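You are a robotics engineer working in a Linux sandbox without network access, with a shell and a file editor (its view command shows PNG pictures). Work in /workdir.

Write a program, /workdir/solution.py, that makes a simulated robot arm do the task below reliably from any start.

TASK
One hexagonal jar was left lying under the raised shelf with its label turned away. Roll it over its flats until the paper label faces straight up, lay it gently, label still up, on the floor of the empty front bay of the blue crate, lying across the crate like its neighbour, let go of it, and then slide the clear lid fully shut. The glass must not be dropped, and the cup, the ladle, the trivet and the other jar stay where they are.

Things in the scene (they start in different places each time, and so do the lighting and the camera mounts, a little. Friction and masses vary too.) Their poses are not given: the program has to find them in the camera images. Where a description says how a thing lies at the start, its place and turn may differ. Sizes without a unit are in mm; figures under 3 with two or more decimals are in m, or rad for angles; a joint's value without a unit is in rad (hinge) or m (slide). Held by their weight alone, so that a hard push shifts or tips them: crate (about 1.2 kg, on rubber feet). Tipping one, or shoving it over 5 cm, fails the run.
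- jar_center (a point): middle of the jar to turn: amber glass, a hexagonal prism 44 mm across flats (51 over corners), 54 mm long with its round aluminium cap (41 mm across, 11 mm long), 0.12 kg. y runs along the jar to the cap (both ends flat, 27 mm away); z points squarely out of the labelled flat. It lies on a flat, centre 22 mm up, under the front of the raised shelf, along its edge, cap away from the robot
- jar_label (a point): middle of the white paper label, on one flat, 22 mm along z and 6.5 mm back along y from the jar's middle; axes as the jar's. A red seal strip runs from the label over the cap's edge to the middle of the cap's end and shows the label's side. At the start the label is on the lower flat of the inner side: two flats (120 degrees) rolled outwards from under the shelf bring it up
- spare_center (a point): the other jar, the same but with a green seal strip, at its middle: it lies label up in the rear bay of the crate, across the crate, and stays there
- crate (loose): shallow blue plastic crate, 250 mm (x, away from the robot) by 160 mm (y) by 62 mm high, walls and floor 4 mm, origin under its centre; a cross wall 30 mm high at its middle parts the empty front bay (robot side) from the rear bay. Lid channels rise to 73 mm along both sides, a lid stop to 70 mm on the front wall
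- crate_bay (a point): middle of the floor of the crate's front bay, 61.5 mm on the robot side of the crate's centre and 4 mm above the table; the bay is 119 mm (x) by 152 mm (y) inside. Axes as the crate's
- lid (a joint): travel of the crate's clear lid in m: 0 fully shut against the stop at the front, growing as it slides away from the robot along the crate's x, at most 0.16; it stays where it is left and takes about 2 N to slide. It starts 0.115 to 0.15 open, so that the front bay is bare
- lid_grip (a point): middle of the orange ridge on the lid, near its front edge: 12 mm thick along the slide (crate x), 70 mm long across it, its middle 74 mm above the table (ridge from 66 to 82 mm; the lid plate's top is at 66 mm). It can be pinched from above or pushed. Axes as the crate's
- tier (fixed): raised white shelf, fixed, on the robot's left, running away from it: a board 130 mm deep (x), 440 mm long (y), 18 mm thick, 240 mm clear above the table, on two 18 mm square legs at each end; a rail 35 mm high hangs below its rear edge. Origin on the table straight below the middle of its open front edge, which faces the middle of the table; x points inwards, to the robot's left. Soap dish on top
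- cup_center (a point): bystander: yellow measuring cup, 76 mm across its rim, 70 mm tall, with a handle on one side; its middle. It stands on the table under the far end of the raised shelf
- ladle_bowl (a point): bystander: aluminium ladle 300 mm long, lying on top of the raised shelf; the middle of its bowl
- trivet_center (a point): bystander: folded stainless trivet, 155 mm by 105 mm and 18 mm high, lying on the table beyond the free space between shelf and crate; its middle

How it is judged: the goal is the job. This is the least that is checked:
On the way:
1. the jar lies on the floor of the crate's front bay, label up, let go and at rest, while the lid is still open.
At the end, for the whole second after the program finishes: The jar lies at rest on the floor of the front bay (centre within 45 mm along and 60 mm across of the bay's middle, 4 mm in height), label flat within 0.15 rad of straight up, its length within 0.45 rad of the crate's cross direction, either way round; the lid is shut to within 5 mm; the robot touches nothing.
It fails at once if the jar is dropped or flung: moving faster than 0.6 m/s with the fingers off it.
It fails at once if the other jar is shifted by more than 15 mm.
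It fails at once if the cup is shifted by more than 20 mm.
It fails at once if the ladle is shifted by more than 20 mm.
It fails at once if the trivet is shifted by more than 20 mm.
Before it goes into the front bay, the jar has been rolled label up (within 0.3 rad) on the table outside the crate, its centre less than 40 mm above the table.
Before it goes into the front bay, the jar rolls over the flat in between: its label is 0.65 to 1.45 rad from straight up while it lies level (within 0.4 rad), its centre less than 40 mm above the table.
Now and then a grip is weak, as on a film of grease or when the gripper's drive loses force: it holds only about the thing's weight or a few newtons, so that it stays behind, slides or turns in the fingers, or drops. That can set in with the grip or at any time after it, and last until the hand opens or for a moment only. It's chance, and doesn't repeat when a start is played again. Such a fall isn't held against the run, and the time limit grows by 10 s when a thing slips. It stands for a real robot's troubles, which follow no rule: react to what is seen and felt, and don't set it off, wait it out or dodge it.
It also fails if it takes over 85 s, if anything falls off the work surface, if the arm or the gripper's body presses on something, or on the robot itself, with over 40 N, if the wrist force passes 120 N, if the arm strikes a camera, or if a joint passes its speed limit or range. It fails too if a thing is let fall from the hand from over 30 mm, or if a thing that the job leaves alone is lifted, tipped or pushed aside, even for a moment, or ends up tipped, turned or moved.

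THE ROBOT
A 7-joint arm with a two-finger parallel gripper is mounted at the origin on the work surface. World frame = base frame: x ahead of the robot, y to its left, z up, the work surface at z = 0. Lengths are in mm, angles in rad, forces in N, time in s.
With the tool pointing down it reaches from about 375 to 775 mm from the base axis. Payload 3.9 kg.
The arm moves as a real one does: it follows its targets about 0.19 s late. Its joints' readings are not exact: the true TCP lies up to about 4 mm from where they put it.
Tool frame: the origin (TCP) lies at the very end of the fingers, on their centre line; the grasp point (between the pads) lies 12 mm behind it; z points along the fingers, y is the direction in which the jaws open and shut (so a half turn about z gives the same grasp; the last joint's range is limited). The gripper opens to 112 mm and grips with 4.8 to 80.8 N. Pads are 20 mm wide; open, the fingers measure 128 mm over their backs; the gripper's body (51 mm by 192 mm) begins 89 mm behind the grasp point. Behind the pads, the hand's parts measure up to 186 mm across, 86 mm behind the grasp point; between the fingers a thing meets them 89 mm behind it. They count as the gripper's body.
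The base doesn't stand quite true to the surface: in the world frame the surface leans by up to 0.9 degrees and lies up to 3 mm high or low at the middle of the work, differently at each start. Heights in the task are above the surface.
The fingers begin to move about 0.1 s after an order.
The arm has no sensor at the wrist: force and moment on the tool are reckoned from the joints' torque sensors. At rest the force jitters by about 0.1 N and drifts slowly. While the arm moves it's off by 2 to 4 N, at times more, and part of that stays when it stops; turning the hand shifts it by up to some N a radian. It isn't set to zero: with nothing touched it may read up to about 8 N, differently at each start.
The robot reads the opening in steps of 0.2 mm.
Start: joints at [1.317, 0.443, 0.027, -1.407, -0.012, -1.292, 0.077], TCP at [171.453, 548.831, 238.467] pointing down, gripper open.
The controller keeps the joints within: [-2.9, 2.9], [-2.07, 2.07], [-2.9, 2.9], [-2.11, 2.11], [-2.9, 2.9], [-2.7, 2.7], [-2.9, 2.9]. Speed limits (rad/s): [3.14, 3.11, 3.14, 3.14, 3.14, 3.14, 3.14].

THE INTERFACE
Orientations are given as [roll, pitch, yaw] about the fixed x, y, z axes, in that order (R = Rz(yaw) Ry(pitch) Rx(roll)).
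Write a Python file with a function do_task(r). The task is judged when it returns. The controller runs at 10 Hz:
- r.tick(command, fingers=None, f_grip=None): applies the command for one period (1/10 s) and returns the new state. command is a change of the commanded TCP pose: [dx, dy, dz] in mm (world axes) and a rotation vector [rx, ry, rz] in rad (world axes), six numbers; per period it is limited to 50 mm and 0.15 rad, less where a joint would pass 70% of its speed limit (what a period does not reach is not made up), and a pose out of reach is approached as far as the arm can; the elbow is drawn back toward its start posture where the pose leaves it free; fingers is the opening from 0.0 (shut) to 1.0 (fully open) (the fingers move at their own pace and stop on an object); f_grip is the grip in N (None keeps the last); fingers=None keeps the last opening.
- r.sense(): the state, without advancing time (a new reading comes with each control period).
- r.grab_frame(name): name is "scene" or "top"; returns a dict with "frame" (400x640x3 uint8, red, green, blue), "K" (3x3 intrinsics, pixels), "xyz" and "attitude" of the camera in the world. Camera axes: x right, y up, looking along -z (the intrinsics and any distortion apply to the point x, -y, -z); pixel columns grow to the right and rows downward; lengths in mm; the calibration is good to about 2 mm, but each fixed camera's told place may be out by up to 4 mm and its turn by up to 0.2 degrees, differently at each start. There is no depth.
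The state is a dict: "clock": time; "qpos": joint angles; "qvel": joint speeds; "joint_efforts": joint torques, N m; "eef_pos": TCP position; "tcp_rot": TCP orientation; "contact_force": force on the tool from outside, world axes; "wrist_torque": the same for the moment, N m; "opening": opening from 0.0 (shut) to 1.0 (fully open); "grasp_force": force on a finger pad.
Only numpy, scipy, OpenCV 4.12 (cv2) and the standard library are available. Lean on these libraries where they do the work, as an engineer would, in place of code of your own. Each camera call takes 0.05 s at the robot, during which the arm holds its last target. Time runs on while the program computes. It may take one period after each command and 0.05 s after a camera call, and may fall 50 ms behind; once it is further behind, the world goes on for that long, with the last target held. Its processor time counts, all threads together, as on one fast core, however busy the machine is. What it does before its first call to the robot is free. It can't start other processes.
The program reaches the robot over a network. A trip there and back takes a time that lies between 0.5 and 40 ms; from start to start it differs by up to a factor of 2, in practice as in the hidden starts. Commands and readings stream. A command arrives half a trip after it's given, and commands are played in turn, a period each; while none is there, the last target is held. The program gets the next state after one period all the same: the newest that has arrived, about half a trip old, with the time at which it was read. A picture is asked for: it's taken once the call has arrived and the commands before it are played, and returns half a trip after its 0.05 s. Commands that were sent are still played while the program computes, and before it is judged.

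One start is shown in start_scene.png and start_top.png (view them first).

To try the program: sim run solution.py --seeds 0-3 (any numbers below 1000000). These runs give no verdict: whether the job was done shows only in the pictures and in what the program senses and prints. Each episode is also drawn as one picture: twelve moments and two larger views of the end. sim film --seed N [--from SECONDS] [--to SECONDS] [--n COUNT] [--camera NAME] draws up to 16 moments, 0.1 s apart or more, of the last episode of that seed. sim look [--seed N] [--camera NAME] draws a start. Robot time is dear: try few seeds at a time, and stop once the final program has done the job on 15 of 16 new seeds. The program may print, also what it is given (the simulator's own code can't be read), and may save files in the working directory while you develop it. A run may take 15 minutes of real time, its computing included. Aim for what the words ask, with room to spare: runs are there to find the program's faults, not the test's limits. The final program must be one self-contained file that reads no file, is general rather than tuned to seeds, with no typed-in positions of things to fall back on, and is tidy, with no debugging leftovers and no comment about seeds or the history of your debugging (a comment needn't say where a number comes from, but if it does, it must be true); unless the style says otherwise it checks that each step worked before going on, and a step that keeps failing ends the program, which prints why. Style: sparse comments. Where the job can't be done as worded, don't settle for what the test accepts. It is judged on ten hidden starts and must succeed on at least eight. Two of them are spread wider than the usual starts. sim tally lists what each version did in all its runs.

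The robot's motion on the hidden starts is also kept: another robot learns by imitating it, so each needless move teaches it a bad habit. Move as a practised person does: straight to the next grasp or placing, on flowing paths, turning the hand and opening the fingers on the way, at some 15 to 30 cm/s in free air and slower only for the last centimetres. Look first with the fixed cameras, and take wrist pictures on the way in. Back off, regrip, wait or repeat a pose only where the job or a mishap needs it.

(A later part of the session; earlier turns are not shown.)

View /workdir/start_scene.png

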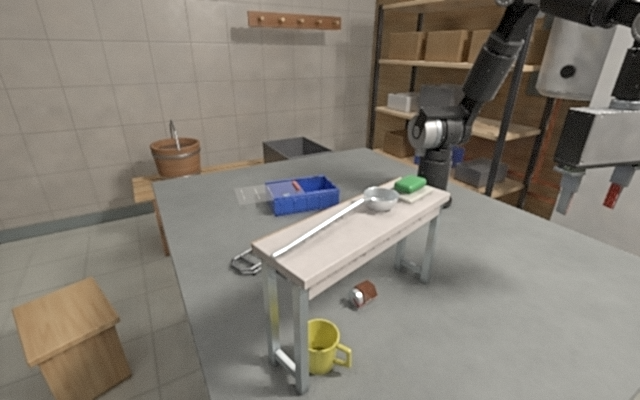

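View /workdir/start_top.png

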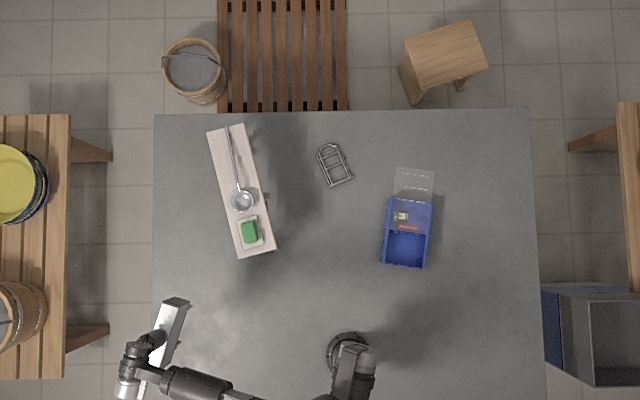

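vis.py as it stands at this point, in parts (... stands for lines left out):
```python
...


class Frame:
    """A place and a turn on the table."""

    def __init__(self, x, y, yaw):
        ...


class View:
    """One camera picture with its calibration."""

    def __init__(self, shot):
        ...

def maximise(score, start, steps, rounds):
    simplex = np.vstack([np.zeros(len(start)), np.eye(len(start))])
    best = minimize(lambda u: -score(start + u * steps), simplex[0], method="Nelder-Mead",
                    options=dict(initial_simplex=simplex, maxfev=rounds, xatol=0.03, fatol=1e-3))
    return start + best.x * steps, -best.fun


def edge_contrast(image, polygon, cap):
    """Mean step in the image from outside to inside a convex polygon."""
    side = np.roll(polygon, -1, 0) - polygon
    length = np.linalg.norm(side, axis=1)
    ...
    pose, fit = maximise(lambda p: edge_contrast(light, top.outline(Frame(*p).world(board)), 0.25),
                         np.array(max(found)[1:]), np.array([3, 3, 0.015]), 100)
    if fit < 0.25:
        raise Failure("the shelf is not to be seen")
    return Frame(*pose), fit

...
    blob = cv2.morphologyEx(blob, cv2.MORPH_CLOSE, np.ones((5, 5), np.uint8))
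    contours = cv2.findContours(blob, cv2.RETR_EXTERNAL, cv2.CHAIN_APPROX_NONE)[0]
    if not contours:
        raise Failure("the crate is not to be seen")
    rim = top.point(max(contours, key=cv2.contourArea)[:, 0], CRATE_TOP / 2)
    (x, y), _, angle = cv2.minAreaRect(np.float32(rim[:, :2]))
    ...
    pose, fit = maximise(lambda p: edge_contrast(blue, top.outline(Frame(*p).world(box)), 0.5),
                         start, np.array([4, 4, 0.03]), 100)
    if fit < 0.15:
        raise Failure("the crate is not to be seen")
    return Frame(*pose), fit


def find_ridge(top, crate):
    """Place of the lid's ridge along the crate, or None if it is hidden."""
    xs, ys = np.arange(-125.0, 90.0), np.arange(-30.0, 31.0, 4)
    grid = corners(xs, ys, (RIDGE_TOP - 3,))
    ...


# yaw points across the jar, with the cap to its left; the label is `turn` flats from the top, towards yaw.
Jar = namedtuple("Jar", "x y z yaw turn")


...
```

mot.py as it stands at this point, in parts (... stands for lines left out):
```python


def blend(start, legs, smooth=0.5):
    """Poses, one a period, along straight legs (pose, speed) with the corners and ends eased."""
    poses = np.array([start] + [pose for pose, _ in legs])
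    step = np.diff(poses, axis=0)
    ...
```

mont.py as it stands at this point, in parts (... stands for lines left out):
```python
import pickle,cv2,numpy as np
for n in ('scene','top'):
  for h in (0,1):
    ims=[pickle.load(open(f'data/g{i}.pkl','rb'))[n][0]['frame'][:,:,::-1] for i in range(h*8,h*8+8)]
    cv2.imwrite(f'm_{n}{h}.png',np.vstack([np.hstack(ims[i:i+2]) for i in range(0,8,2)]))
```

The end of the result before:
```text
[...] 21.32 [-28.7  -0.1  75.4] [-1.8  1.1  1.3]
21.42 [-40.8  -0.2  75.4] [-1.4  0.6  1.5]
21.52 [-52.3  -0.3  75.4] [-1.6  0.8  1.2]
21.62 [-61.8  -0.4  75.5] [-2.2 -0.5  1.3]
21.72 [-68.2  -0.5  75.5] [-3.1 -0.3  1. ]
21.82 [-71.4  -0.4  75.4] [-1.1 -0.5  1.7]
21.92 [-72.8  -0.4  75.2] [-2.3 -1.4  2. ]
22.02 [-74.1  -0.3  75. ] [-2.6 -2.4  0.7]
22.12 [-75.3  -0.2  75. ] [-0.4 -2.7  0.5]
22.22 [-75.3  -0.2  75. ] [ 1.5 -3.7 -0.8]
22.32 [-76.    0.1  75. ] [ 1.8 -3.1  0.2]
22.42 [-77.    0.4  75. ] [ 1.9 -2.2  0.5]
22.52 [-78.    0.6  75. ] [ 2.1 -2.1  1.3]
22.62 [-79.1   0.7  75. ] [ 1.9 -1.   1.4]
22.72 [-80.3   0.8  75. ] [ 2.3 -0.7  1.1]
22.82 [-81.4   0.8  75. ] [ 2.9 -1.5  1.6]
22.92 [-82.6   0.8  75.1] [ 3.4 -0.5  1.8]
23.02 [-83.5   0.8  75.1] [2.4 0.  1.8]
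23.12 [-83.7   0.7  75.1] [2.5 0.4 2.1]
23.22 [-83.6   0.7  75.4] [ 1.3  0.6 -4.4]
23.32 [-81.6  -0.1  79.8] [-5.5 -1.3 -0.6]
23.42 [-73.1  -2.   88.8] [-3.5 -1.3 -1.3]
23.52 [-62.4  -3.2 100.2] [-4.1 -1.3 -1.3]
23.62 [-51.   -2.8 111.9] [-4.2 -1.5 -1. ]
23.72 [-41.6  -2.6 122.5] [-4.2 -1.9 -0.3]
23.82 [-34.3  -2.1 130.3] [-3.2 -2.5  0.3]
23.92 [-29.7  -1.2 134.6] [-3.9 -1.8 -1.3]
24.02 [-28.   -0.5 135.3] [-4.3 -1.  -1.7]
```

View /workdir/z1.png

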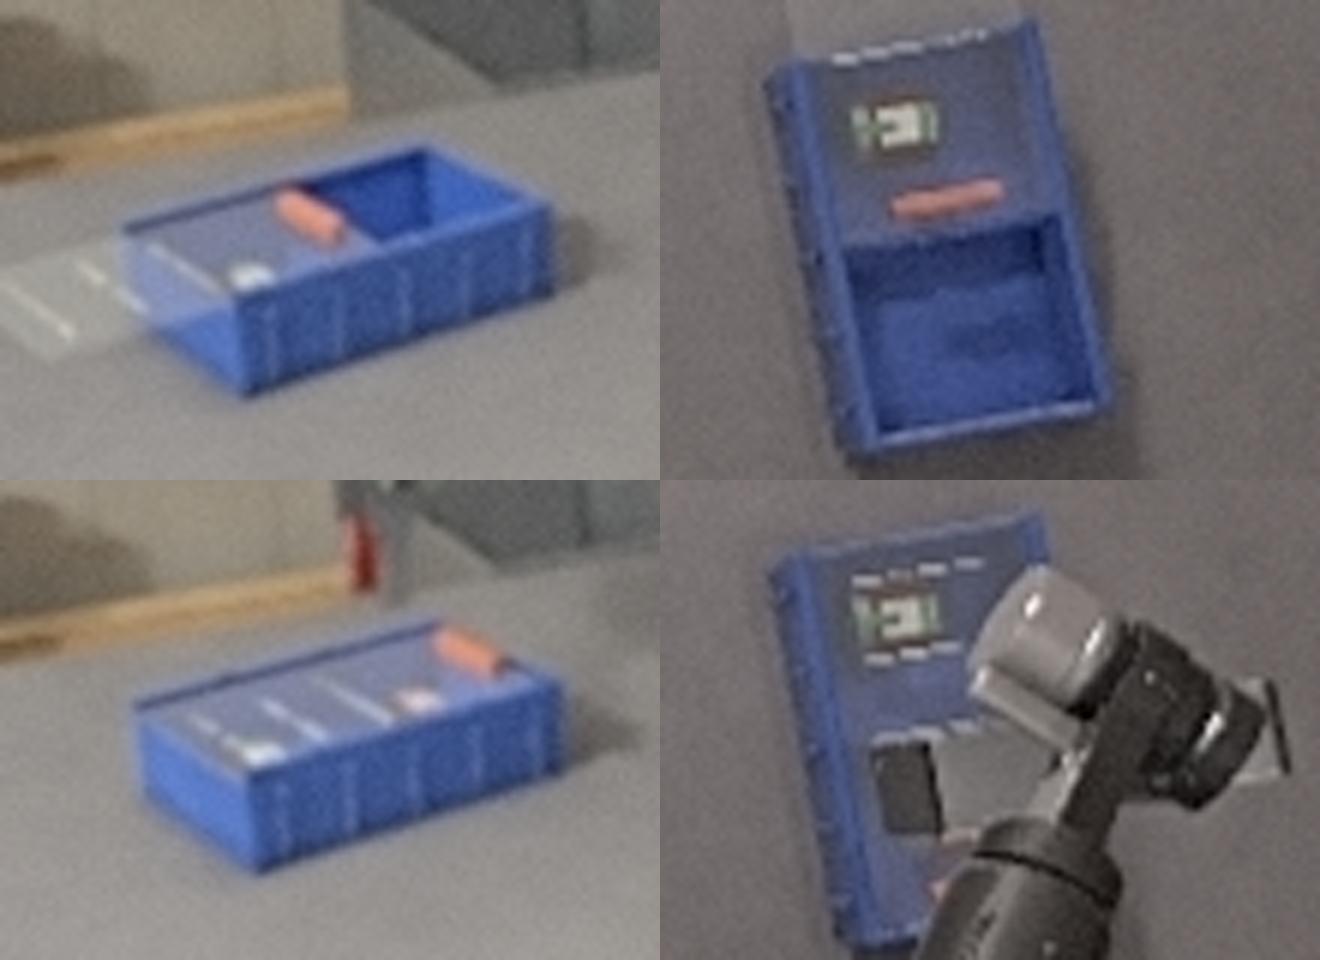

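```bash
cd /workdir; cat > solution.py <<'E'
"""Roll the jar label up, lay it in the crate's front bay and slide the lid shut.

The jar is pinched by its ends and tipped over one edge at a time, then carried to the crate.
After every step the fixed cameras say where it lies and where its label is.
"""
from collections import namedtuple
from itertools import product

import cv2
import numpy as np
from scipy.ndimage import map_coordinates
from scipy.optimize import minimize
from scipy.spatial.transform import Rotation

cv2.setNumThreads(1)

UP = np.array([0.0, 0.0, 1.0])
FLAT = np.pi / 3
JAR_R, JAR_SIDE, JAR_LEN = 22.0, 25.4, 54.0
SHELF_DEPTH, SHELF_END, SHELF_UNDER, SHELF_TOP = 130.0, 220.0, 240.0, 258.0
CRATE_END, CRATE_SIDE, CRATE_TOP, CRATE_FLOOR = 125.0, 80.0, 73.0, 4.0
BAY_X, RIDGE_TOP, RIDGE_SHUT = -61.5, 82.0, -101.5

PERIOD, FULL_OPEN, TIP, WRIST = 0.1, 112.0, 12.0, 339.0
FAST, NEAR, CREEP, TURN_RATE, TILT_RATE = 280.0, 130.0, 13.0, 1.35, 0.95
GRIP, STIFFNESS = 25.0, 7.0
WIDE, LOOSE = 88.0, 76.0
GRASP_ABOVE = 3.0
TIP_ANGLE = np.radians(45)
PUSH_LEAN = 0.35

# yaw points across the jar, with the cap to its left; the label is `turn` flats from the top, towards yaw.
Jar = namedtuple("Jar", "x y z yaw turn")
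TURNS = (-2, -1, 0, 1, 2, 3)


class Failure(Exception):
    pass


class Bump(Exception):
    pass


def heading(yaw):
    return np.array([np.cos(yaw), np.sin(yaw), 0.0])


def wrap(angle, period=2 * np.pi):
    return (angle + period / 2) % period - period / 2


def corners(xs, ys, zs):
    return np.array(list(product(xs, ys, zs)), float)


class Frame:
    """A place and a turn on the table."""

    def __init__(self, x, y, yaw):
        self.origin, self.yaw = np.array([x, y, 0.0]), yaw
        self.axes = np.array([heading(yaw), heading(yaw + np.pi / 2), UP])

    def world(self, p):
        return self.origin + np.asarray(p, float) @ self.axes

    def local(self, p):
        return (np.asarray(p, float) - self.origin) @ self.axes.T


# ---------------------------------------------------------------- seeing

class View:
    """One camera picture with its calibration."""

    def __init__(self, shot):
        self.K, self.eye = shot["K"], shot["xyz"]
        self.R = Rotation.from_euler("xyz", shot["attitude"]).as_matrix() * [1, -1, -1]
        red, green, blue = cv2.split(cv2.log(shot["frame"].astype(np.float32) + 12))
        self.light = (red + green + blue) / 3
        self.red = red - green
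        self.blue = blue - (red + green) / 2
        self.visible = np.ones_like(red)

    def pixel(self, p):
        c = (np.asarray(p, float) - self.eye) @ self.R @ self.K.T
        return c[..., :2] / c[..., 2:]

    def point(self, px, z):
        px = np.asarray(px, float)
        ray = np.concatenate([px, np.ones_like(px[..., :1])], -1) @ np.linalg.inv(self.K).T @ self.R.T
        return self.eye + ray * (z - self.eye[2]) / ray[..., 2:]

    def outline(self, points):
        return cv2.convexHull(self.pixel(points).astype(np.float32))[:, 0]

    def mask(self, points):
        blank = np.zeros(self.red.shape, np.uint8)
        return cv2.fillConvexPoly(blank, np.int32(np.round(self.outline(points))), 1) > 0

    def hide(self, solids):
        for points in solids:
            self.visible[self.mask(points)] = 0
        return self


def sample(image, px):
    return map_coordinates(image, [px[..., 1], px[..., 0]], order=1, mode="nearest")


def maximise(score, start, steps, rounds):
    simplex = np.vstack([np.zeros(len(start)), np.eye(len(start))])
    best = minimize(lambda u: -score(start + u * steps), simplex[0], method="Nelder-Mead",
                    options=dict(initial_simplex=simplex, maxfev=rounds, xatol=0.03, fatol=1e-3))
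    return start + best.x * steps, -best.fun


def edge_contrast(image, polygon, cap):
    """Mean step in the image from outside to inside a convex polygon."""
    side = np.roll(polygon, -1, 0) - polygon
    length = np.linalg.norm(side, axis=1)
    inward = (side[:, ::-1] * [-1, 1] / length[:, None])[:, None]
    along = polygon[:, None] + side[:, None] * np.linspace(0.04, 0.96, 30)[:, None]
    step = sample(image, along + inward) - sample(image, along - inward)
    return np.average(np.tanh(step / cap).mean(1), weights=length)


def find_shelf(top):
    """Slide the board's outline over plan views of the left of the work area, then refine."""
    light = cv2.GaussianBlur(top.light, (0, 0), 0.7)
    cell, size = 5.0, 200
    w, h = round(SHELF_DEPTH / cell), round(2 * SHELF_END / cell)
    square = np.float32([[0, 0], [size, 0], [size, size], [0, size]])
    found = []
    for yaw in np.pi / 2 + np.radians(np.arange(-50, 51, 2.5)):
        plan = Frame(500, 330, yaw)
        places = plan.world(np.c_[(square - size / 2) * cell, np.full(4, SHELF_TOP)])
        warp = cv2.getPerspectiveTransform(np.float32(top.pixel(places)), square)
        im = cv2.warpPerspective(light, warp, (size, size), borderMode=cv2.BORDER_REPLICATE)
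        gx = cv2.blur(np.clip(cv2.Sobel(im, -1, 1, 0), -0.6, 0.6), (1, h), anchor=(0, 0))
        gy = cv2.blur(np.clip(cv2.Sobel(im, -1, 0, 1), -0.6, 0.6), (w, 1), anchor=(0, 0))
        _, value, _, (u, v) = cv2.minMaxLoc(2 * (gx[:-h, :-w] - gx[:-h, w:]) + gy[:-h, :-w] - gy[h:, :-w])
        found.append((value, *plan.world([(u - size / 2) * cell, (v + (h - size) / 2) * cell, 0])[:2], yaw))
    board = corners((0, SHELF_DEPTH), (-SHELF_END, SHELF_END), (SHELF_TOP,))
    pose, fit = maximise(lambda p: edge_contrast(light, top.outline(Frame(*p).world(board)), 0.25),
                         np.array(max(found)[1:]), np.array([3, 3, 0.015]), 100)
    if fit < 0.25:
        raise Failure("the shelf is not to be seen")
    return Frame(*pose)


def find_crate(top):
    blue = cv2.GaussianBlur(top.blue, (0, 0), 0.7)
    area = top.mask(corners((150, 900), (-620, 250), (0,)))
    blob = np.uint8((blue > np.median(blue[area]) + 0.2) & area)
    blob = cv2.morphologyEx(blob, cv2.MORPH_CLOSE, np.ones((5, 5), np.uint8))
    contours = cv2.findContours(blob, cv2.RETR_EXTERNAL, cv2.CHAIN_APPROX_NONE)[0]
    if not contours:
        raise Failure("the crate is not to be seen")
    rim = top.point(max(contours, key=cv2.contourArea)[:, 0], CRATE_TOP / 2)
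    (x, y), _, angle = cv2.minAreaRect(np.float32(rim[:, :2]))
    box = corners((-CRATE_END, CRATE_END), (-CRATE_SIDE, CRATE_SIDE), (0, CRATE_TOP - 3))
    pose, fit = maximise(lambda p: edge_contrast(blue, top.outline(Frame(*p).world(box)), 0.5),
                         np.array([x, y, wrap(np.radians(angle), np.pi / 2)]), np.array([4, 4, 0.03]), 100)
    if fit < 0.12:
        raise Failure("the crate's outline does not fit")
    return Frame(*pose)


def find_ridge(top, crate):
    """Place of the lid's ridge along the crate, or None if it is hidden."""
    xs, ys = np.arange(-140.0, 80.0), np.arange(-30.0, 31.0, 4)
    px = top.pixel(crate.world(corners(xs, ys, (RIDGE_TOP - 3,))))
    orange = (sample(top.red, px) * sample(top.visible, px)).reshape(len(xs), -1)
    profile = np.median(orange, axis=1)
    if profile.max() < 0.12:
        return None
    weight = np.maximum(profile - profile.max() / 2, 0) * (abs(xs - xs[profile.argmax()]) < 14)
    return np.average(xs, weights=weight)


def jar_faces():
    """Faces (corners, normal, paint) of the label-up glass and cap. Paint is (redness, body, paper)."""
    amber, paper, metal, seal = (255, 255, 0), (0, 255, 255), (0, 0, 0), (255, 0, 0)

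    def prism(radius, y0, y1, n, paint):
        angle = (np.arange(n) + 0.5) * 2 * np.pi / n
        a, b = (np.c_[radius * np.sin(angle), np.full(n, y), radius * np.cos(angle)] for y in (y0, y1))
        sides = [(np.array([a[i - 1], a[i], b[i], b[i - 1]]), (a[i - 1] + a[i]) * [1, 0, 1], paint) for i in range(n)]
        return sides + [(a, (0, -1, 0), paint), (b, (0, 1, 0), paint)]

    def patch(half, y0, y1, z, paint):
        return np.array([[-half, y0, z], [half, y0, z], [half, y1, z], [-half, y1, z]]), UP, paint

    seal_end = np.array([[-5, 27, 0], [5, 27, 0], [5, 27, 20.5], [-5, 27, 20.5]]), (0, 1, 0), seal
    glass = prism(JAR_SIDE, -27, 15, 6, amber) + [patch(10, -18, 9, JAR_R, paper), patch(4, 1, 15, JAR_R, seal)]
    cap = prism(20.5, 16, 27, 12, metal) + [patch(5, 15, 27, 20.5, seal), seal_end]
    return glass, cap


GLASS, CAP = jar_faces()


def draw_jar(view, jar, corner, size, fine=4):
    axes = Rotation.from_euler("yz", [jar.turn * FLAT, jar.yaw]).as_matrix().T
    centre = np.array(jar[:3])
    eye = axes @ (view.eye - centre)
    im = np.zeros((size * fine, size * fine, 3), np.uint8)
    for points, normal, paint in GLASS + CAP if eye[1] > 15 else CAP + GLASS:
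        if np.dot(eye - points[0], normal) > 0:
            px = (view.pixel(centre + points @ axes) - corner + 0.5) * fine - 0.5
            cv2.fillConvexPoly(im, np.int32(px * 16), paint, shift=4)
    red, body, paper = cv2.split(cv2.resize(np.float32(im) / 255, (size, size), interpolation=cv2.INTER_AREA))
    return cv2.GaussianBlur(red, (0, 0), 1.2), body ** 3, cv2.GaussianBlur(paper, (0, 0), 0.5)


def explained(image, visible, weight, pattern):
    """At every shift, the image's variation that a pattern accounts for (negative where it is reversed)."""
    def total(a, b):
        return cv2.matchTemplate(a, b, cv2.TM_CCORR)

    count, mass = total(visible, weight) + 1e-3, total(visible, weight * pattern)
    seen = (image - image.mean()) * visible
    covariance = total(seen, weight * pattern) - total(seen, weight) * mass / count
    variance = total(visible, weight * pattern ** 2) - mass ** 2 / count
    return covariance * abs(covariance) / (variance + 1), mass


Match = namedtuple("Match", "score share jar")


def match_jar(view, jar, reach):
    """Best fit within `reach` of a guess, with the share of the jar that is in sight there."""
    scale = view.K[0, 0] / np.linalg.norm(view.eye - jar[:3])
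    size, slack = 2 * int(42 * scale) + 5, int(np.ceil(reach * scale))
    middle = view.pixel(jar[:3])
    corner = np.int32(np.round(middle)) - size // 2
    span = size + 2 * slack
    centre = tuple(map(float, corner + size // 2))
    red, light, visible = (cv2.getRectSubPix(im, (span, span), centre) for im in (view.red, view.light, view.visible))
    redness, body, paper = draw_jar(view, jar, corner, size)
    colour, mass = explained(red, visible, np.ones_like(redness), redness)
    label, _ = explained(light, visible, body, paper)
    score = colour + np.clip(0.3 * label, -abs(colour), abs(colour))
    _, value, _, (u, v) = cv2.minMaxLoc(score)
    x, y, _ = view.point(middle + [u - slack, v - slack], jar.z)
    return Match(value, mass[v, u] / redness.sum(), jar._replace(x=x, y=y))


def polish(view, jar):
    def placed(p):
        return jar._replace(x=p[0], y=p[1], yaw=p[2])

    p, _ = maximise(lambda p: match_jar(view, placed(p), 0).score, np.array([jar.x, jar.y, jar.yaw]),
                    np.array([2, 2, 0.1]), 45)
    return placed(p)


def amber_spot(view, area, z):
    """The place in an area that stands out most as a jar-sized red patch."""
    sigma = 16 * view.K[0, 0] / np.linalg.norm(view.eye - area.mean(0))
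    inside = view.mask(area)
    red = np.maximum(view.red - np.median(view.red[inside]), 0) * view.visible
    blobs = cv2.GaussianBlur(red, (0, 0), sigma) - cv2.GaussianBlur(red, (0, 0), 2.5 * sigma)
    return view.point(cv2.minMaxLoc(blobs, np.uint8(inside))[3], z)


def in_sight(match):
    return match.score > 0.5 and match.share > 0.55


# ---------------------------------------------------------------- moving
# A hand pose is [x, y, z, yaw, tilt, lean]: the grasp point, with the wrist tilted towards yaw,
# the jaws closing across yaw, and the wrist leant sideways to the right of yaw.

def hand(place, yaw, tilt=0.0, lean=0.0):
    return np.r_[place, yaw, tilt, lean]


def shifted(pose, by):
    return np.r_[pose[:3] + by, pose[3:]]


def attitude(pose):
    return Rotation.from_euler("xyz", np.asarray(pose)[..., :2:-1] + [np.pi, 0, 0])


def blend(start, legs, ease=0.5):
    """Poses, one a period, along straight legs (pose, speed) with the corners and ends eased."""
    poses = np.array([start] + [pose for pose, _ in legs])
    step = np.diff(poses, axis=0)
    spans = np.max([np.linalg.norm(step[:, :3], axis=1) / [speed for _, speed in legs],
                    np.hypot(step[:, 3] / TURN_RATE, np.linalg.norm(step[:, 4:], axis=1) / TILT_RATE)], axis=0)
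    knots = np.r_[0, np.cumsum(spans + 1e-4)]
    count = int(np.ceil((knots[-1] + ease) / PERIOD - 0.3))
    times = np.linspace(0, knots[-1] + ease, count + 1)[1:, None] - np.linspace(0, ease, 21)
    weights = np.sin(np.linspace(0, np.pi, 21))
    return np.transpose([np.interp(times, knots, axis) @ weights / weights.sum() for axis in poses.T])


def tipped(grasp, angle, swerve):
    """Hand pose once the jar, pinched at `grasp`, has tipped by `angle` over its edge and veered by `swerve`."""
    edge = np.sign(angle) * JAR_SIDE / 2
    height = JAR_R + GRASP_ABOVE
    ahead = height * np.sin(angle) - edge * np.cos(angle)
    rise = height * np.cos(angle) + edge * np.sin(angle) - height
    place = grasp[:3] + edge * heading(grasp[3]) + ahead * heading(grasp[3] + swerve) + rise * UP
    return hand(place, grasp[3] + swerve, grasp[4] + angle)


def strain(poses):
    """How far, in mm, poses lie beyond the arm's easy reach."""
    axis = attitude(poses).apply(UP)
    wrist = poses[:, :3] - WRIST * axis
    bearing = np.arctan2(wrist[:, 1], wrist[:, 0])
    forearm = np.c_[0.4 * np.cos(bearing), 0.4 * np.sin(bearing), np.full(len(poses), -0.92)]
    hinge = np.cross(forearm, axis)
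    bend = np.linalg.norm(hinge, axis=1) + 1e-6
    span = np.linalg.norm(wrist + 46.3 * hinge / bend[:, None] - 276.6 * UP, axis=1)
    return np.max([445 - span, span - 825, 200 * (0.25 - bend), 100 * (abs(wrap(bearing - poses[:, 3])) - 2.4),
                   np.zeros(len(poses))], axis=0)


def hand_spheres(gap, laden):
    """Centres and radii, margins included, of spheres that outline the hand."""
    xs, ys, zs = (-25.5, 25.5), (-96, 96), (-193, -89)
    body = np.vstack([corners(xs, np.linspace(*ys, 9), zs), corners(xs, ys, np.linspace(*zs, 8))])
    link = corners((0,), (0,), np.arange(-310, -200, 18))
    fingers = corners((-6, 6), (-gap / 2 - 4, gap / 2 + 4), np.arange(8, -90, -19))
    parts = [(body, 20), (link, 45), (np.array([[0, 0, -WRIST]]), 60), (fingers, 13)]
    parts += [(np.zeros((1, 3)), 48)] * laden
    return np.vstack([p for p, _ in parts]), np.concatenate([np.full(len(p), r) for p, r in parts])


class Arm:
    def __init__(self, robot):
        self.robot = robot
        self.state = robot.sense()
        self.target = self.pose()
        self.idle_force = self.force()
        self.width = FULL_OPEN

    def pose(self):
        rot = Rotation.from_euler("xyz", self.state["tcp_rot"])
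        lean, tilt, yaw = (rot * Rotation.from_euler("x", np.pi)).as_euler("xyz")
        return hand(self.state["eef_pos"] - rot.apply(TIP * UP), yaw, tilt, lean)

    def force(self):
        return np.array(self.state["contact_force"])

    def gap(self):
        return self.state["opening"] * FULL_OPEN

    def holding(self):
        return 42 < self.gap() < JAR_LEN + 4

    def solids(self):
        pose, half = self.pose(), self.gap() / 2
        parts = [corners((-28, 28), (-98, 98), (-195, -86))]
        parts += [corners((-14, 14), (side * (half - 3), side * (half + 11)), (-89, 15)) for side in (-1, 1)]
        return [pose[:3] + attitude(pose).apply(part) for part in parts]

    def step(self, pose):
        old, new = attitude(self.target), attitude(pose)
        move = pose[:3] - self.target[:3] + new.apply(TIP * UP) - old.apply(TIP * UP)
        self.state = self.robot.tick(np.r_[move, (new * old.inv()).as_rotvec()],
                                     fingers=self.width / FULL_OPEN, f_grip=GRIP)
        self.target = np.array(pose)

    def hold(self, periods):
        for _ in range(periods):
            self.step(self.target)

    def give_way(self):
        """Take back the part of the commanded path that the arm has not yet run."""
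        self.step(self.pose())

    def follow(self, poses, stop=lambda: False):
        """Run along poses; False if `stop` cut it short. Backs off and raises Bump on meeting something."""
        for i, pose in enumerate(poses):
            self.step(pose)
            if i > 3 and np.linalg.norm(self.force() - self.idle_force) > 22:
                self.step(poses[i - 3])
                self.step(poses[max(i - 6, 0)])
                raise Bump
            if stop():
                return False
        return True

    def pinch(self):
        """Close on the jar. Returns the vertical force reading from just before the touch."""
        self.width = 0.0
        self.hold(2)
        free = self.force()[2]
        for _ in range(10):
            before = self.gap()
            self.hold(1)
            if self.gap() > JAR_LEN + 8:
                free = self.force()[2]
            if before - self.gap() < 3:
                break
        # Commands that a joint limit cut short are not made up, so the tracked target can be off.
        error = self.pose() - self.target
        if np.linalg.norm(error[:3]) > 8 or abs(error[3:]).max() > 0.05:
            self.target = self.pose()
        return free

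    def tip_over(self, angle, swerve, free):
        """Tip the pinched jar past its balance point, keeping its edge lightly on the table, and let go."""
        grasp = self.target
        # A Kalman filter tracks the height correction a + b sin(angle) that an off-centre pinch calls for.
        fix = np.array([np.clip(self.force()[2] - free - 4, -4, 20) / STIFFNESS, 0.0])
        spread = np.diag([0.5, 4.0]) ** 2
        sent = [(np.array([1.0, 0.0]), 0.0)] * 2
        for u in (1 - np.cos(np.linspace(0, np.pi, 14)[1:])) / 2:
            basis = np.array([1.0, np.sin(abs(angle) * u)])
            sent.append((basis, np.clip(basis @ fix, -6, 10)))
            if u == 1:
                self.width = LOOSE
            self.step(shifted(tipped(grasp, angle * u, swerve * u), sent[-1][1] * UP))
            basis, lift = sent[-3]
            needed = lift + (self.force()[2] - free - 4) / STIFFNESS
            spread[0, 0] += 0.02
            gain = spread @ basis / (basis @ spread @ basis + 0.3)
            fix = fix + gain * (needed - basis @ fix)
            spread = spread - np.outer(gain, basis @ spread)
        self.hold(3)


# ---------------------------------------------------------------- the job

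class Job:
    def __init__(self, robot):
        self.robot, self.arm = robot, Arm(robot)
        top = View(robot.grab_frame("top"))
        self.shelf, self.crate = find_shelf(top), find_crate(top)
        self.ridge = find_ridge(top, self.crate)
        if self.ridge is None:
            raise Failure("the lid's ridge is not to be seen")
        self.out = -self.shelf.axes[0]
        self.table_rise = 0.0
        ends, sides, lid = (-SHELF_END, SHELF_END), (-CRATE_SIDE, CRATE_SIDE), (self.ridge - 22, self.ridge + 230)
        self.board = self.shelf.world(np.vstack([corners((0, SHELF_DEPTH), ends, (SHELF_UNDER, SHELF_TOP)),
                                                 corners((SHELF_DEPTH - 8,), ends, (SHELF_UNDER - 35,))]))
        self.lid = self.crate.world(corners(lid, sides, (CRATE_TOP, RIDGE_TOP)))
        self.obstacles = [
            (self.shelf, (0, -SHELF_END, SHELF_UNDER), (SHELF_DEPTH, SHELF_END, SHELF_TOP)),
            (self.shelf, (20, -SHELF_END - 30, SHELF_TOP), (SHELF_DEPTH, SHELF_END, SHELF_TOP + 45)),
            (self.shelf, (0, -SHELF_END, 0), (SHELF_DEPTH, 30 - SHELF_END, SHELF_UNDER)),
            (self.shelf, (0, SHELF_END - 30, 0), (SHELF_DEPTH, SHELF_END, SHELF_UNDER)),
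            (self.crate, (-CRATE_END, -CRATE_SIDE, 0), (CRATE_END, 4 - CRATE_SIDE, CRATE_TOP)),
            (self.crate, (-CRATE_END, CRATE_SIDE - 4, 0), (CRATE_END, CRATE_SIDE, CRATE_TOP)),
            (self.crate, (-CRATE_END, -CRATE_SIDE, 0), (4 - CRATE_END, CRATE_SIDE, CRATE_TOP)),
            (self.crate, (-2, -CRATE_SIDE, 0), (2, CRATE_SIDE, 30)),
            (self.crate, (lid[0], -CRATE_SIDE, 0), (lid[1], CRATE_SIDE, CRATE_TOP)),
            (self.crate, (self.ridge - 6, -35, 0), (self.ridge + 6, 35, RIDGE_TOP))]

    # -- where the jar is

    def look(self, name):
        return View(self.robot.grab_frame(name)).hide([self.board, self.lid, *self.arm.solids()])

    def in_bay(self, jar):
        x, y, _ = self.crate.local(jar[:3])
        return -CRATE_END < x < 0 and abs(y) < CRATE_SIDE

    def stowed(self, jar):
        return self.in_bay(jar) and jar.turn == 0 and abs(wrap(jar.yaw - self.crate.yaw, np.pi)) < 0.3

    def first_sight(self):
        scene = View(self.robot.grab_frame("scene"))
        place = amber_spot(scene, self.shelf.world(corners((-10, 90), (-120, 160), (JAR_R,))), JAR_R)
        match = match_jar(scene, Jar(*place, wrap(self.shelf.yaw - np.pi), -2), 15)
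        if not in_sight(match):
            raise Failure("the jar is not to be seen under the shelf")
        return polish(scene, match.jar)

    def check(self, expected, cameras):
        """Look for the jar near where a step should have left it; search for it if it is not there."""
        views = [self.look(name) for name in cameras]
        fits = {turn: [match_jar(view, expected._replace(turn=turn), 36) for view in views] for turn in TURNS}
        totals = {turn: sum(max(m.score, 0) for m in fits[turn]) for turn in TURNS}
        clearest = max(fits[max(totals, key=totals.get)], key=lambda m: m.share * in_sight(m))
        if not in_sight(clearest):
            return self.search(expected)
        offset = np.subtract(clearest.jar[:3], expected[:3])
        if np.linalg.norm(offset) < 14:
            totals[expected.turn] *= 1.1
            return expected._replace(turn=max(totals, key=totals.get))
        # A label that no camera sees is taken to have turned as far as the jar has travelled.
        flats = round(offset @ heading(expected.yaw) / JAR_SIDE)
        totals[TURNS[(expected.turn + flats + 2) % 6]] *= 1.1
        if self.in_bay(expected) or abs(offset @ heading(expected.yaw + np.pi / 2)) > 12:
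            return self.search(expected)
        place = expected[:3] + (offset @ heading(expected.yaw)) * heading(expected.yaw)
        return Jar(*place, expected.yaw, max(totals, key=totals.get))

    def search(self, last):
        """Swing the arm out of the top camera's way and find the jar anywhere in the work area."""
        area = np.vstack([self.shelf.world(corners((60,), (-SHELF_END, SHELF_END + 100), (JAR_R,))),
                          self.crate.world(corners((-300, 150), (-220,), (JAR_R,)))])
        for swing in (0.5, 0.9):
            bearing = min(np.arctan2(last.y, last.x), 0.3) - swing
            self.travel(hand(540 * heading(bearing) + 170 * UP, np.clip(self.arm.target[3], bearing - 1, bearing + 1)),
                        self.arm.gap())
            self.arm.hold(2)
            found = []
            for view in (self.look("top"), self.look("scene")):
                guess = Jar(*amber_spot(view, area, JAR_R), 0, 0)
                guess = guess._replace(z=JAR_R + CRATE_FLOOR * self.in_bay(guess))
                fits = [match_jar(view, guess._replace(yaw=yaw, turn=turn), 14)
                        for yaw in np.arange(-np.pi, np.pi, np.pi / 8) for turn in (-1, 0, 1, 3)]
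                found = [m for m in sorted(fits, reverse=True)[:4] if in_sight(m)]
                if found:
                    return max(match_jar(view, polish(view, m.jar), 0) for m in found).jar
        raise Failure("the jar is not to be seen")

    # -- planning

    def intrusion(self, poses, gap, laden=False):
        """How deep, in mm, the hand with its margins reaches into the shelf or the crate at each pose."""
        centres, radii = hand_spheres(gap, laden)
        points = poses[:, None, :3] + centres @ attitude(poses).as_matrix().transpose(0, 2, 1)
        local = {frame: np.float32(frame.local(points)) for frame in (self.shelf, self.crate)}
        depth = np.zeros(len(poses))
        for frame, low, high in self.obstacles:
            away = local[frame] - np.clip(local[frame], np.float32(low), np.float32(high))
            depth = np.maximum(depth, (radii - np.sqrt(np.einsum("ijk,ijk->ij", away, away))).max(1))
        return depth

    def trouble(self, poses, gap):
        poses = np.array(poses)
        return self.intrusion(poses, gap) + 0.5 * strain(poses)

    def route(self, goal, gap, laden=False):
        """The shortest clear path that lifts off, crosses over and comes down on the goal."""
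        start = self.arm.target
        lead = goal[4] + 0.3 * (goal[4] > 0.1 and not laden)
        near = shifted(goal, (25 if laden else 50) * (np.sin(lead) * heading(goal[3]) * (not laden) + np.cos(lead) * UP))
        behind_shelf = self.shelf.local(start[:3])[0] > 60 and start[2] > 150
        routes = []
        for height, leave, part, enter in product((345, 375) if behind_shelf else (75, 135, 160),
                                                  (0,) if behind_shelf else (0, 50, 100),
                                                  (0.6, 0.4, 0.2, 0.0), (0, 40, 80, 120, 170)):
            a = shifted(start, leave * self.out + (0 if behind_shelf else 30) * UP)
            c = shifted(near, enter * self.out)
            c[2] = max(height, near[2])
            b = a + part * (c - a)
            b[2] = max(c[2], a[2])
            poses = np.array([start, a, b, c, near])
            routes.append((np.linalg.norm(np.diff(poses[:, :3], axis=0), axis=1).sum(), poses[1:]))
        allowed = self.intrusion(np.array([start, goal]), gap, laden).max() + 2
        best = (np.inf, None)
        for _, vias in sorted(routes, key=lambda route: route[0]):
            depth = self.intrusion(vias, gap, laden).max()
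            if depth < min(best[0], allowed + 12):
                path = blend(start, [(via, FAST) for via in vias] + [(goal, NEAR)])
                depth = self.intrusion(path, gap, laden).max()
                if depth <= allowed:
                    return path
                best = min(best, (depth, path), key=lambda option: option[0])
        if best[0] > allowed + 10:
            raise Failure("there is no clear way for the hand")
        return best[1]

    def travel(self, goal, gap):
        self.arm.width = gap
        self.arm.follow(self.route(goal, gap))

    def grasps(self, jar, quarters, tilts):
        """Hand poses on the jar, with the jaws a number of quarter turns from its length."""
        place = jar[:3] + GRASP_ABOVE * UP
        return [hand(place, wrap(jar.yaw + quarter * np.pi / 2 + 0.7) - 0.7, tilt)
                for quarter in quarters for tilt in tilts]

    def take(self, grasp):
        """Bring the open hand to a grasp, by turning about the jar if it is already between the fingers."""
        arm = self.arm
        x, y, z = Frame(*grasp[[0, 1, 3]]).local(arm.target[:3]) - grasp[2] * UP
        if np.hypot(x, z) < 45 and abs(y) < 6 and abs(grasp[3] - arm.target[3]) < 0.1 and arm.gap() > LOOSE - 6:
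            arm.follow(blend(arm.target, [(grasp, NEAR)], 0.4))
        else:
            roomy = self.intrusion(grasp[None], WIDE) <= self.intrusion(grasp[None], LOOSE - 4) + 1
            self.travel(grasp, WIDE if roomy else LOOSE - 4)

    # -- steps

    def plan_roll(self, jar):
        """Grasp, tipping angle and swerve that bring the label one flat nearer the top; None if hemmed in."""
        if self.in_bay(jar):
            return None
        grasps = self.grasps(jar, (0, 2), np.arange(-0.45, 1.25, 0.03))
        at_grasp = self.trouble(grasps, LOOSE)
        options, costs = [], []
        for i in np.flatnonzero(at_grasp < at_grasp.min() + 6):
            grasp = grasps[i]
            forward = np.cos(grasp[3] - jar.yaw) > 0
            for sign in (1, -1) if jar.turn == 3 else (1 if forward == (jar.turn < 0) else -1,):
                steepest = max(abs(grasp[4]), abs(grasp[4] + sign * TIP_ANGLE))
                for swerve in (0, 0.2, 0.4, 0.6, 0.8, -0.3) if steepest < 1.3 else ():
                    options.append((grasp, sign * TIP_ANGLE, swerve))
                    costs.append(at_grasp[i] + 10 * steepest + 4 * abs(swerve) + 2 * abs(grasp[3] + np.pi / 2))
        if not options:
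            return None
        order = np.argsort(costs)[:90]
        at_end = self.trouble([tipped(*options[i]) for i in order], LOOSE)
        best = np.argmin(np.take(costs, order) + at_end)
        return options[order[best]] if max(at_end[best], at_grasp.min()) < 14 else None

    def roll(self, jar, grasp, angle, swerve):
        arm = self.arm
        self.take(grasp)
        free = arm.pinch()
        if not arm.holding():
            return self.let_go(jar)
        grasp = arm.target
        arm.tip_over(angle, swerve, free)
        step = np.sign(angle) * JAR_SIDE / 2 * (heading(grasp[3]) + heading(grasp[3] + swerve))
        turn = jar.turn + round(np.sign(angle) * np.cos(grasp[3] - jar.yaw))
        expected = Jar(*(grasp[:2] + step[:2]), jar.z, jar.yaw + swerve, TURNS[(turn + 2) % 6])
        return self.check(expected, ("scene", "top"))

    def let_go(self, last):
        self.arm.width = LOOSE
        self.arm.hold(3)
        return self.search(last)

    def carry(self, jar, place, yaw):
        """Lay the jar down at a place, its length across yaw. Returns how it should lie, or None if it was lost."""
        arm = self.arm
        grasps = np.array(self.grasps(jar, (0, 1, 2, 3), np.arange(-0.3, 0.6, 0.03)))
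        goals = grasps.copy()
        goals[:, :3] = place + GRASP_ABOVE * UP
        sideways = np.round((grasps[:, 3] - jar.yaw) / (np.pi / 2)) % 2
        goals[:, 3] = wrap(yaw + sideways * np.pi / 2 + 0.7, np.pi) - 0.7
        at_grasp = self.trouble(grasps, LOOSE - 4)
        best = np.argmin(at_grasp + self.trouble(goals, LOOSE) + 10 * abs(grasps[:, 4]) + 5 * sideways
                         + 2 * abs(grasps[:, 3] - arm.target[3]))
        if at_grasp[best] > 14:
            raise Failure("the jar lies where the fingers cannot get round it")
        grasp, goal = grasps[best], goals[best]
        self.take(grasp)
        arm.pinch()
        if not arm.holding():
            return None
        path = self.route(shifted(goal, 13 * UP), JAR_LEN, laden=True)
        if not arm.follow(path[:-1], stop=lambda: not arm.holding()):
            return None
        free = arm.force()[2]
        while arm.force()[2] - free < 4 and arm.target[2] > goal[2] - 18 and arm.holding():
            arm.step(np.r_[goal[:2], arm.target[2] - CREEP * PERIOD, goal[3:]])
        if not arm.holding():
            return None
        # Half of the height difference between picking and placing is put down to the table at the crate.
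        self.table_rise = np.clip((arm.pose()[2] - goal[2]) / 2, -4, 4)
        arm.width = LOOSE
        arm.step(np.r_[goal[:2], arm.pose()[2], goal[3:]])
        arm.hold(1)
        return Jar(*place, jar.yaw + goal[3] - grasp[3], jar.turn)

    def clear_out(self, jar):
        """Move a jar that cannot be rolled where it lies to the free space before the shelf."""
        place = self.shelf.world([-70, 40, JAR_R])
        laid = self.carry(jar, place, self.shelf.yaw)
        return laid or self.let_go(Jar(*self.arm.pose()[:3], jar.yaw, jar.turn))

    def stow(self, jar):
        laid = self.carry(jar, self.crate.world([BAY_X, 0, JAR_R + CRATE_FLOOR]), self.crate.yaw)
        if laid is None:
            return self.let_go(Jar(*self.arm.pose()[:3], jar.yaw, jar.turn))
        self.get_behind_ridge(0.0)
        return self.check(laid, ("top",))

    def pusher(self, x, above):
        """Fingertips at a place along the lid. The hand leans so that the forearm leaves the bay in sight."""
        pose = hand(self.crate.world([x, -10, RIDGE_TOP - 8.5 + self.table_rise + above]), self.crate.yaw, 0, PUSH_LEAN)
        return shifted(pose, -attitude(pose).apply(TIP * UP))

    def get_behind_ridge(self, above):
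        arm, x = self.arm, self.ridge + 38
        over = self.pusher(x, 30)
        lifted = np.r_[arm.target[:2], max(over[2], arm.target[2]), arm.target[3:]]
        for pose in blend(arm.target, [(lifted, 220), (over, FAST), (self.pusher(x, above), NEAR)]):
            if arm.pose()[2] > 70:
                arm.width = 0.0
            arm.follow([pose])

    def push_lid(self, above):
        """Push the ridge until the lid is felt to stop, then lift away."""
        arm, along = self.arm, self.crate.axes[0]
        shut = RIDGE_SHUT + 16
        free, forces, lift = arm.force()[2], [], 0.0
        legs = [(self.pusher(max(self.ridge + 10, shut + 18), above), 90), (self.pusher(shut + 17, above), 160),
                (self.pusher(shut - 16, above), CREEP)]
        for pose in blend(arm.target, legs, 0.4):
            arm.step(shifted(pose, lift * UP))
            lift += 1.0 * (arm.force()[2] - free > 6)
            forces.append(arm.force() @ along)
            creeping = self.crate.local(arm.state["eef_pos"])[0] < shut + 17
            if forces[-1] - np.median(forces[-8:]) > (2.8 if creeping else 9):
                break
        arm.give_way()
        arm.follow(blend(arm.target, [(shifted(arm.target, 10 * along), NEAR),
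                                      (shifted(arm.target, 70 * along + 40 * UP), 200)], 0.4))

    def shut_lid(self):
        for above in (0.0, -3.0, -5.0):
            if np.linalg.norm(self.arm.target[:3] - self.pusher(self.ridge + 38, above)[:3]) > 1:
                self.get_behind_ridge(above)
            self.push_lid(above)
            top = View(self.robot.grab_frame("top")).hide(self.arm.solids()[1:])
            self.ridge = find_ridge(top, self.crate)
            if self.ridge is None:
                raise Failure("the lid's ridge is out of sight after the push")
            if self.ridge < RIDGE_SHUT + 3:
                return
        raise Failure("the lid does not shut")

    def run(self):
        jar = self.first_sight()
        for _ in range(12):
            if self.arm.state["clock"] > 72:
                break
            try:
                if jar.turn == 0:
                    jar = self.stow(jar)
                else:
                    plan = self.plan_roll(jar)
                    jar = self.roll(jar, *plan) if plan else self.clear_out(jar)
            except Bump:
                if self.arm.holding() and self.arm.width == 0:
                    raise Failure("the jar met something on the way")
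                jar = self.search(jar)
            if self.stowed(jar):
                return self.shut_lid()
        raise Failure("the jar could not be brought into the bay label up")


def do_task(r):
    try:
        Job(r).run()
    except Failure as failure:
        print("Stopped:", failure)
    except Bump:
        print("Stopped: the hand met something on the way")
E
cat > trace.txt <<'E'

import time as _t
np.set_printoptions(precision=2, suppress=True, linewidth=200)
def _fmt(v):
    if isinstance(v, Jar): return 'Jar(%.0f,%.0f,%.0f,yaw %.2f,turn %d)' % v
    if isinstance(v, tuple): return '(' + ','.join(_fmt(x) for x in v) + ')'
    if isinstance(v, (float, np.floating)): return '%.2f' % v
    if isinstance(v, np.ndarray) and v.ndim > 1: return 'path%d' % len(v)
    return str(v)
def _trace(name):
    f = getattr(Job, name)
    def g(s, *a, **k):
        t = _t.process_time(); r = f(s, *a, **k)
        print('%5.1f' % s.arm.state['clock'], name, _fmt(a) if name in('check',) else '', '->', _fmt(r), 'cpu %.3f' % (_t.process_time() - t), 'ridge %.1f' % s.ridge if name=='shut_lid' else '')
        return r
    setattr(Job, name, g)
for _n in ('first_sight', 'check', 'search', 'plan_roll', 'route', 'carry', 'shut_lid'): _trace(_n)
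E
cat > fake.py <<'E'
# kinematic dry run: perfect arm, saved start pictures, checks assumed good
import pickle,sys,numpy as np
src=open('solution.py').read()+open('trace.txt').read()
exec(src)
import ik
class Fake:
    def __init__(s,d):
        s.d=d;s.p=np.array([171.45,548.83,238.47]);s.R=Rotation.from_euler('xyz',d['s']['tcp_rot']);s.t=0;s.g=112;s.q=ik.Q0.copy();s.Q=[];s.P=[]
    def sense(s): return dict(clock=s.t,eef_pos=s.p.copy(),tcp_rot=s.R.as_euler('xyz'),contact_force=np.zeros(3),opening=s.g/112,grasp_force=25)
    def tick(s,c,fingers=None,f_grip=None):
        assert np.linalg.norm(c[3:])<0.15 and np.linalg.norm(c[:3])<50,c
        s.p=s.p+c[:3];s.R=Rotation.from_rotvec(c[3:])*s.R;s.t+=.1;s.g+=np.clip(max(fingers*112,54)-s.g,-12.5,12.5)
        q=s.q
        for k in range(3):
            pp,RR,J,_=ik.fk(q); e=np.r_[(s.p-pp)/1000,Rotation.from_matrix(s.R.as_matrix()@RR.T).as_rotvec()]
            Ji=np.linalg.pinv(J); q=q+Ji@e+(k==0)*(np.eye(7)-Ji@J)@(np.array([0,0,.1,0,0,0,0])*(ik.Q0-q))
        s.q=q;s.Q.append(q);s.P.append(s.p)
        return s.sense()
    def grab_frame(s,n): return s.d[n][0]
Job.check=lambda s,e,c:e
Job.shut_lid=lambda s:s.push_lid(0)
if __name__=='__main__':
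  for i in sys.argv[1:]:
    print('seed',i);f=Fake(pickle.load(open(f'data/g{i}.pkl','rb')));do_task(f);Q=np.array(f.Q)
    print('  T',round(f.t,1),'qmin',Q.min(0),'qmax',Q.max(0),'v',(abs(np.diff(Q,axis=0)).max()*10).round(2))
E
python3 fake.py $(seq 0 15)
```

```text
seed 0
  0.0 first_sight  -> Jar(538,273,22,yaw -1.76,turn -2) cpu 0.195 
  0.0 plan_roll  -> ([537.97 273.13  25.    -1.76   0.39   0.  ],0.79,0) cpu 0.015 
  0.0 route  -> path42 cpu 0.024 
  6.2 plan_roll  -> ([533.31 248.16  25.    -1.76   0.27   0.  ],0.79,0) cpu 0.014 
 11.2 route  -> path27 cpu 0.037 
 16.5 carry  -> Jar(456,-204,26,yaw 0.05,turn 0) cpu 0.125 
  T 23.2 qmin [-0.62  0.32 -0.37 -1.89 -0.11 -1.58 -0.82] qmax [ 1.32  0.97  0.39 -1.26  1.33 -0.61  1.81] v 1.62
seed 1
  0.0 first_sight  -> Jar(568,349,22,yaw -1.33,turn -2) cpu 0.140 
  0.0 plan_roll  -> ([568.27 349.08  25.    -1.33   0.36   0.  ],0.79,0) cpu 0.009 
  0.0 route  -> path39 cpu 0.010 
  5.9 plan_roll  -> ([574.44 324.44  25.    -1.33   0.27   0.  ],0.79,0) cpu 0.009 
 10.8 route  -> path35 cpu 0.024 
 16.9 carry  -> Jar(482,-389,26,yaw 0.20,turn 0) cpu 0.087 
  T 23.5 qmin [-0.8   0.44 -0.25 -1.53 -0.16 -1.71 -1.03] qmax [ 1.32  1.09  0.29 -0.68  0.97 -0.92  1.55] v 1.37
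seed 2
  0.0 first_sight  -> Jar(533,332,22,yaw -1.60,turn -2) cpu 0.199 
  0.0 plan_roll  -> ([533.22 331.6   25.    -1.6    0.39   0.  ],0.79,0) cpu 0.015 
  0.0 route  -> path43 cpu 0.102 
  6.3 plan_roll  -> ([532.49 306.21  25.    -1.6    0.3    0.  ],0.79,0) cpu 0.014 
 11.2 route  -> path30 cpu 0.034 
 16.8 carry  -> Jar(459,-258,26,yaw 0.11,turn 0) cpu 0.106 
  T 23.3 qmin [-0.69  0.38 -0.33 -1.77 -0.14 -1.63 -0.9 ] qmax [ 1.32  0.99  0.38 -1.21  1.24 -0.68  1.72] v 1.41
seed 3
  0.0 first_sight  -> Jar(541,351,22,yaw -1.76,turn -2) cpu 0.139 
  0.0 plan_roll  -> ([541.27 350.54  25.    -1.76   0.39   0.  ],0.79,0) cpu 0.009 
  0.0 route  -> path42 cpu 0.017 
  6.2 plan_roll  -> ([536.57 325.58  25.    -1.76   0.27   0.  ],0.79,0) cpu 0.009 
 11.2 route  -> path30 cpu 0.020 
 16.8 carry  -> Jar(490,-263,26,yaw -0.08,turn 0) cpu 0.076 
  T 23.2 qmin [-0.68  0.38 -0.34 -1.9  -0.11 -1.63 -0.73] qmax [ 1.32  0.99  0.52 -1.13  1.45 -0.52  1.96] v 1.93
seed 4
  0.0 first_sight  -> Jar(659,259,22,yaw -1.67,turn -2) cpu 0.136 
  0.0 plan_roll  -> ([659.32 258.9   25.    -1.67   0.36   0.  ],0.79,0) cpu 0.009 
  0.0 route  -> path44 cpu 0.067 
  6.4 plan_roll  -> ([656.75 233.63  25.    -1.67   0.27   0.  ],0.79,0) cpu 0.009 
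 11.3 route  -> path29 cpu 0.025 
 16.8 carry  -> Jar(487,-275,26,yaw -0.15,turn 0) cpu 0.079 
  T 23.4 qmin [-0.7   0.39 -0.26 -1.57 -0.08 -1.68 -0.7 ] qmax [ 1.32  1.07  0.35 -0.94  1.07 -0.86  1.74] v 1.15
seed 5
  0.0 first_sight  -> Jar(541,256,22,yaw -2.00,turn -2) cpu 0.154 
  0.0 plan_roll  -> ([541.16 255.82  25.    -2.     0.36   0.  ],0.79,0) cpu 0.010 
  0.0 route  -> path44 cpu 0.015 
  6.4 plan_roll  -> ([530.64 232.7   25.    -2.     0.24   0.  ],0.79,0) cpu 0.009 
 11.4 route  -> path27 cpu 0.023 
 16.7 carry  -> Jar(447,-195,26,yaw -0.18,turn 0) cpu 0.077 
  T 23.4 qmin [-0.64  0.26 -0.39 -2.12 -0.08 -1.53 -0.67] qmax [ 1.32  0.98  0.72 -1.34  1.65 -0.33  2.1 ] v 2.81
seed 6
  0.0 first_sight  -> Jar(489,345,22,yaw -1.57,turn -2) cpu 0.131 
  0.0 plan_roll  -> ([489.4  345.48  25.    -1.57   0.39   0.  ],0.79,0) cpu 0.009 
  0.0 route  -> path41 cpu 0.018 
  6.1 plan_roll  -> ([489.52 320.08  25.    -1.57   0.3    0.  ],0.79,0) cpu 0.010 
 11.0 route  -> path27 cpu 0.029 
 16.3 carry  -> Jar(503,-181,26,yaw 0.00,turn 0) cpu 0.086 
  T 22.8 qmin [-0.55  0.36 -0.33 -1.86 -0.09 -1.63 -0.71] qmax [ 1.32  0.97  0.37 -1.21  1.28 -0.64  1.72] v 1.53
seed 7
  0.0 first_sight  -> Jar(374,199,22,yaw -1.42,turn -2) cpu 0.129 
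  0.0 plan_roll  -> ([373.51 199.14  25.    -1.42   0.39   0.  ],0.79,0) cpu 0.009 
  0.0 route  -> path40 cpu 0.021 
  6.0 plan_roll  -> ([377.32 174.03  25.    -1.42   0.51   0.  ],0.79,0) cpu 0.009 
 10.5 route  -> path27 cpu 0.023 
 15.8 carry  -> Jar(401,-311,26,yaw -0.18,turn 0) cpu 0.075 
  T 22.7 qmin [-0.85  0.15 -0.44 -2.1  -0.17 -1.56 -0.82] qmax [ 1.32  1.05  0.19 -1.24  1.   -0.64  1.29] v 1.05
seed 8
  0.0 first_sight  -> Jar(428,254,22,yaw -1.80,turn -2) cpu 0.174 
  0.0 plan_roll  -> ([427.71 254.3   25.    -1.8    0.42   0.  ],0.79,0.20) cpu 0.013 
  0.0 route  -> path43 cpu 0.040 
  6.3 plan_roll  -> ([424.36 229.25  25.    -1.6    0.3    0.  ],0.79,0) cpu 0.015 
 11.3 route  -> path28 cpu 0.038 
 16.7 carry  -> Jar(473,-298,26,yaw -0.08,turn 0) cpu 0.121 
  T 23.4 qmin [-0.74  0.07 -0.41 -2.14 -0.12 -1.58 -0.78] qmax [ 1.32  0.97  0.29 -1.03  1.28 -0.47  1.78] v 1.84
seed 9
  0.0 first_sight  -> Jar(555,214,22,yaw -1.97,turn -2) cpu 0.127 
  0.0 plan_roll  -> ([554.55 213.52  25.    -1.97   0.36   0.  ],0.79,0) cpu 0.009 
  0.0 route  -> path44 cpu 0.014 
  6.4 plan_roll  -> ([544.72 190.1   25.    -1.97   0.27   0.  ],0.79,0) cpu 0.009 
 11.3 route  -> path29 cpu 0.023 
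 16.8 carry  -> Jar(411,-271,26,yaw 0.20,turn 0) cpu 0.079 
  T 23.6 qmin [-0.75  0.27 -0.4  -2.02 -0.18 -1.54 -1.03] qmax [ 1.32  0.94  0.51 -1.24  1.47 -0.48  1.92] v 2.08
seed 10
  0.0 first_sight  -> Jar(489,158,22,yaw -1.70,turn -2) cpu 0.121 
  0.0 plan_roll  -> ([488.92 157.72  25.    -1.7    0.39   0.  ],0.79,0) cpu 0.009 
  0.0 route  -> path44 cpu 0.065 
  6.4 plan_roll  -> ([485.65 132.53  25.    -1.7    0.27   0.  ],0.79,0) cpu 0.009 
 11.4 route  -> path27 cpu 0.021 
 16.7 carry  -> Jar(440,-198,26,yaw 0.18,turn 0) cpu 0.075 
  T 23.3 qmin [-0.62  0.16 -0.47 -1.94 -0.15 -1.57 -0.92] qmax [ 1.32  0.96  0.26 -1.34  1.11 -0.67  1.53] v 1.35
seed 11
  0.0 first_sight  -> Jar(375,348,22,yaw -1.65,turn -2) cpu 0.175 
  0.0 plan_roll  -> ([374.52 348.02  25.    -1.65   0.36   0.  ],0.79,0.20) cpu 0.015 
  0.0 route  -> path45 cpu 0.109 
  6.5 plan_roll  -> ([374.99 322.75  25.    -1.45   0.24   0.  ],0.79,0) cpu 0.014 
 11.5 route  -> path29 cpu 0.032 
 17.0 carry  -> Jar(415,-241,26,yaw -0.01,turn 0) cpu 0.114 
  T 23.7 qmin [-0.73  0.06 -0.4  -2.17 -0.08 -1.64 -0.86] qmax [ 1.32  0.93  0.51 -1.26  1.27 -0.39  1.79] v 2.26
seed 12
  0.0 first_sight  -> Jar(475,198,22,yaw -1.64,turn -2) cpu 0.169 
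  0.0 plan_roll  -> ([474.55 198.02  25.    -1.64   0.36   0.  ],0.79,0) cpu 0.015 
  0.0 route  -> path45 cpu 0.109 
  6.5 plan_roll  -> ([472.75 172.68  25.    -1.64   0.24   0.  ],0.79,0) cpu 0.015 
 11.4 route  -> path27 cpu 0.028 
 16.7 carry  -> Jar(516,-243,26,yaw 0.15,turn 0) cpu 0.107 
  T 23.3 qmin [-0.61  0.24 -0.41 -1.96 -0.17 -1.58 -0.85] qmax [ 1.32  0.95  0.28 -0.96  1.12 -0.64  1.56] v 1.45
seed 13
  0.0 first_sight  -> Jar(495,313,22,yaw -2.23,turn -2) cpu 0.204 
  0.0 plan_roll  -> None cpu 0.011 
Stopped: the jar lies where the fingers cannot get round it
Traceback (most recent call last):
  File "/workdir/fake.py", line 25, in <module>
    print('  T',round(f.t,1),'qmin',Q.min(0),'qmax',Q.max(0),'v',(abs(np.diff(Q,axis=0)).max()*10).round(2))
                                    ~~~~~^^^
ValueError: zero-size array to reduction operation minimum which has no identity
```

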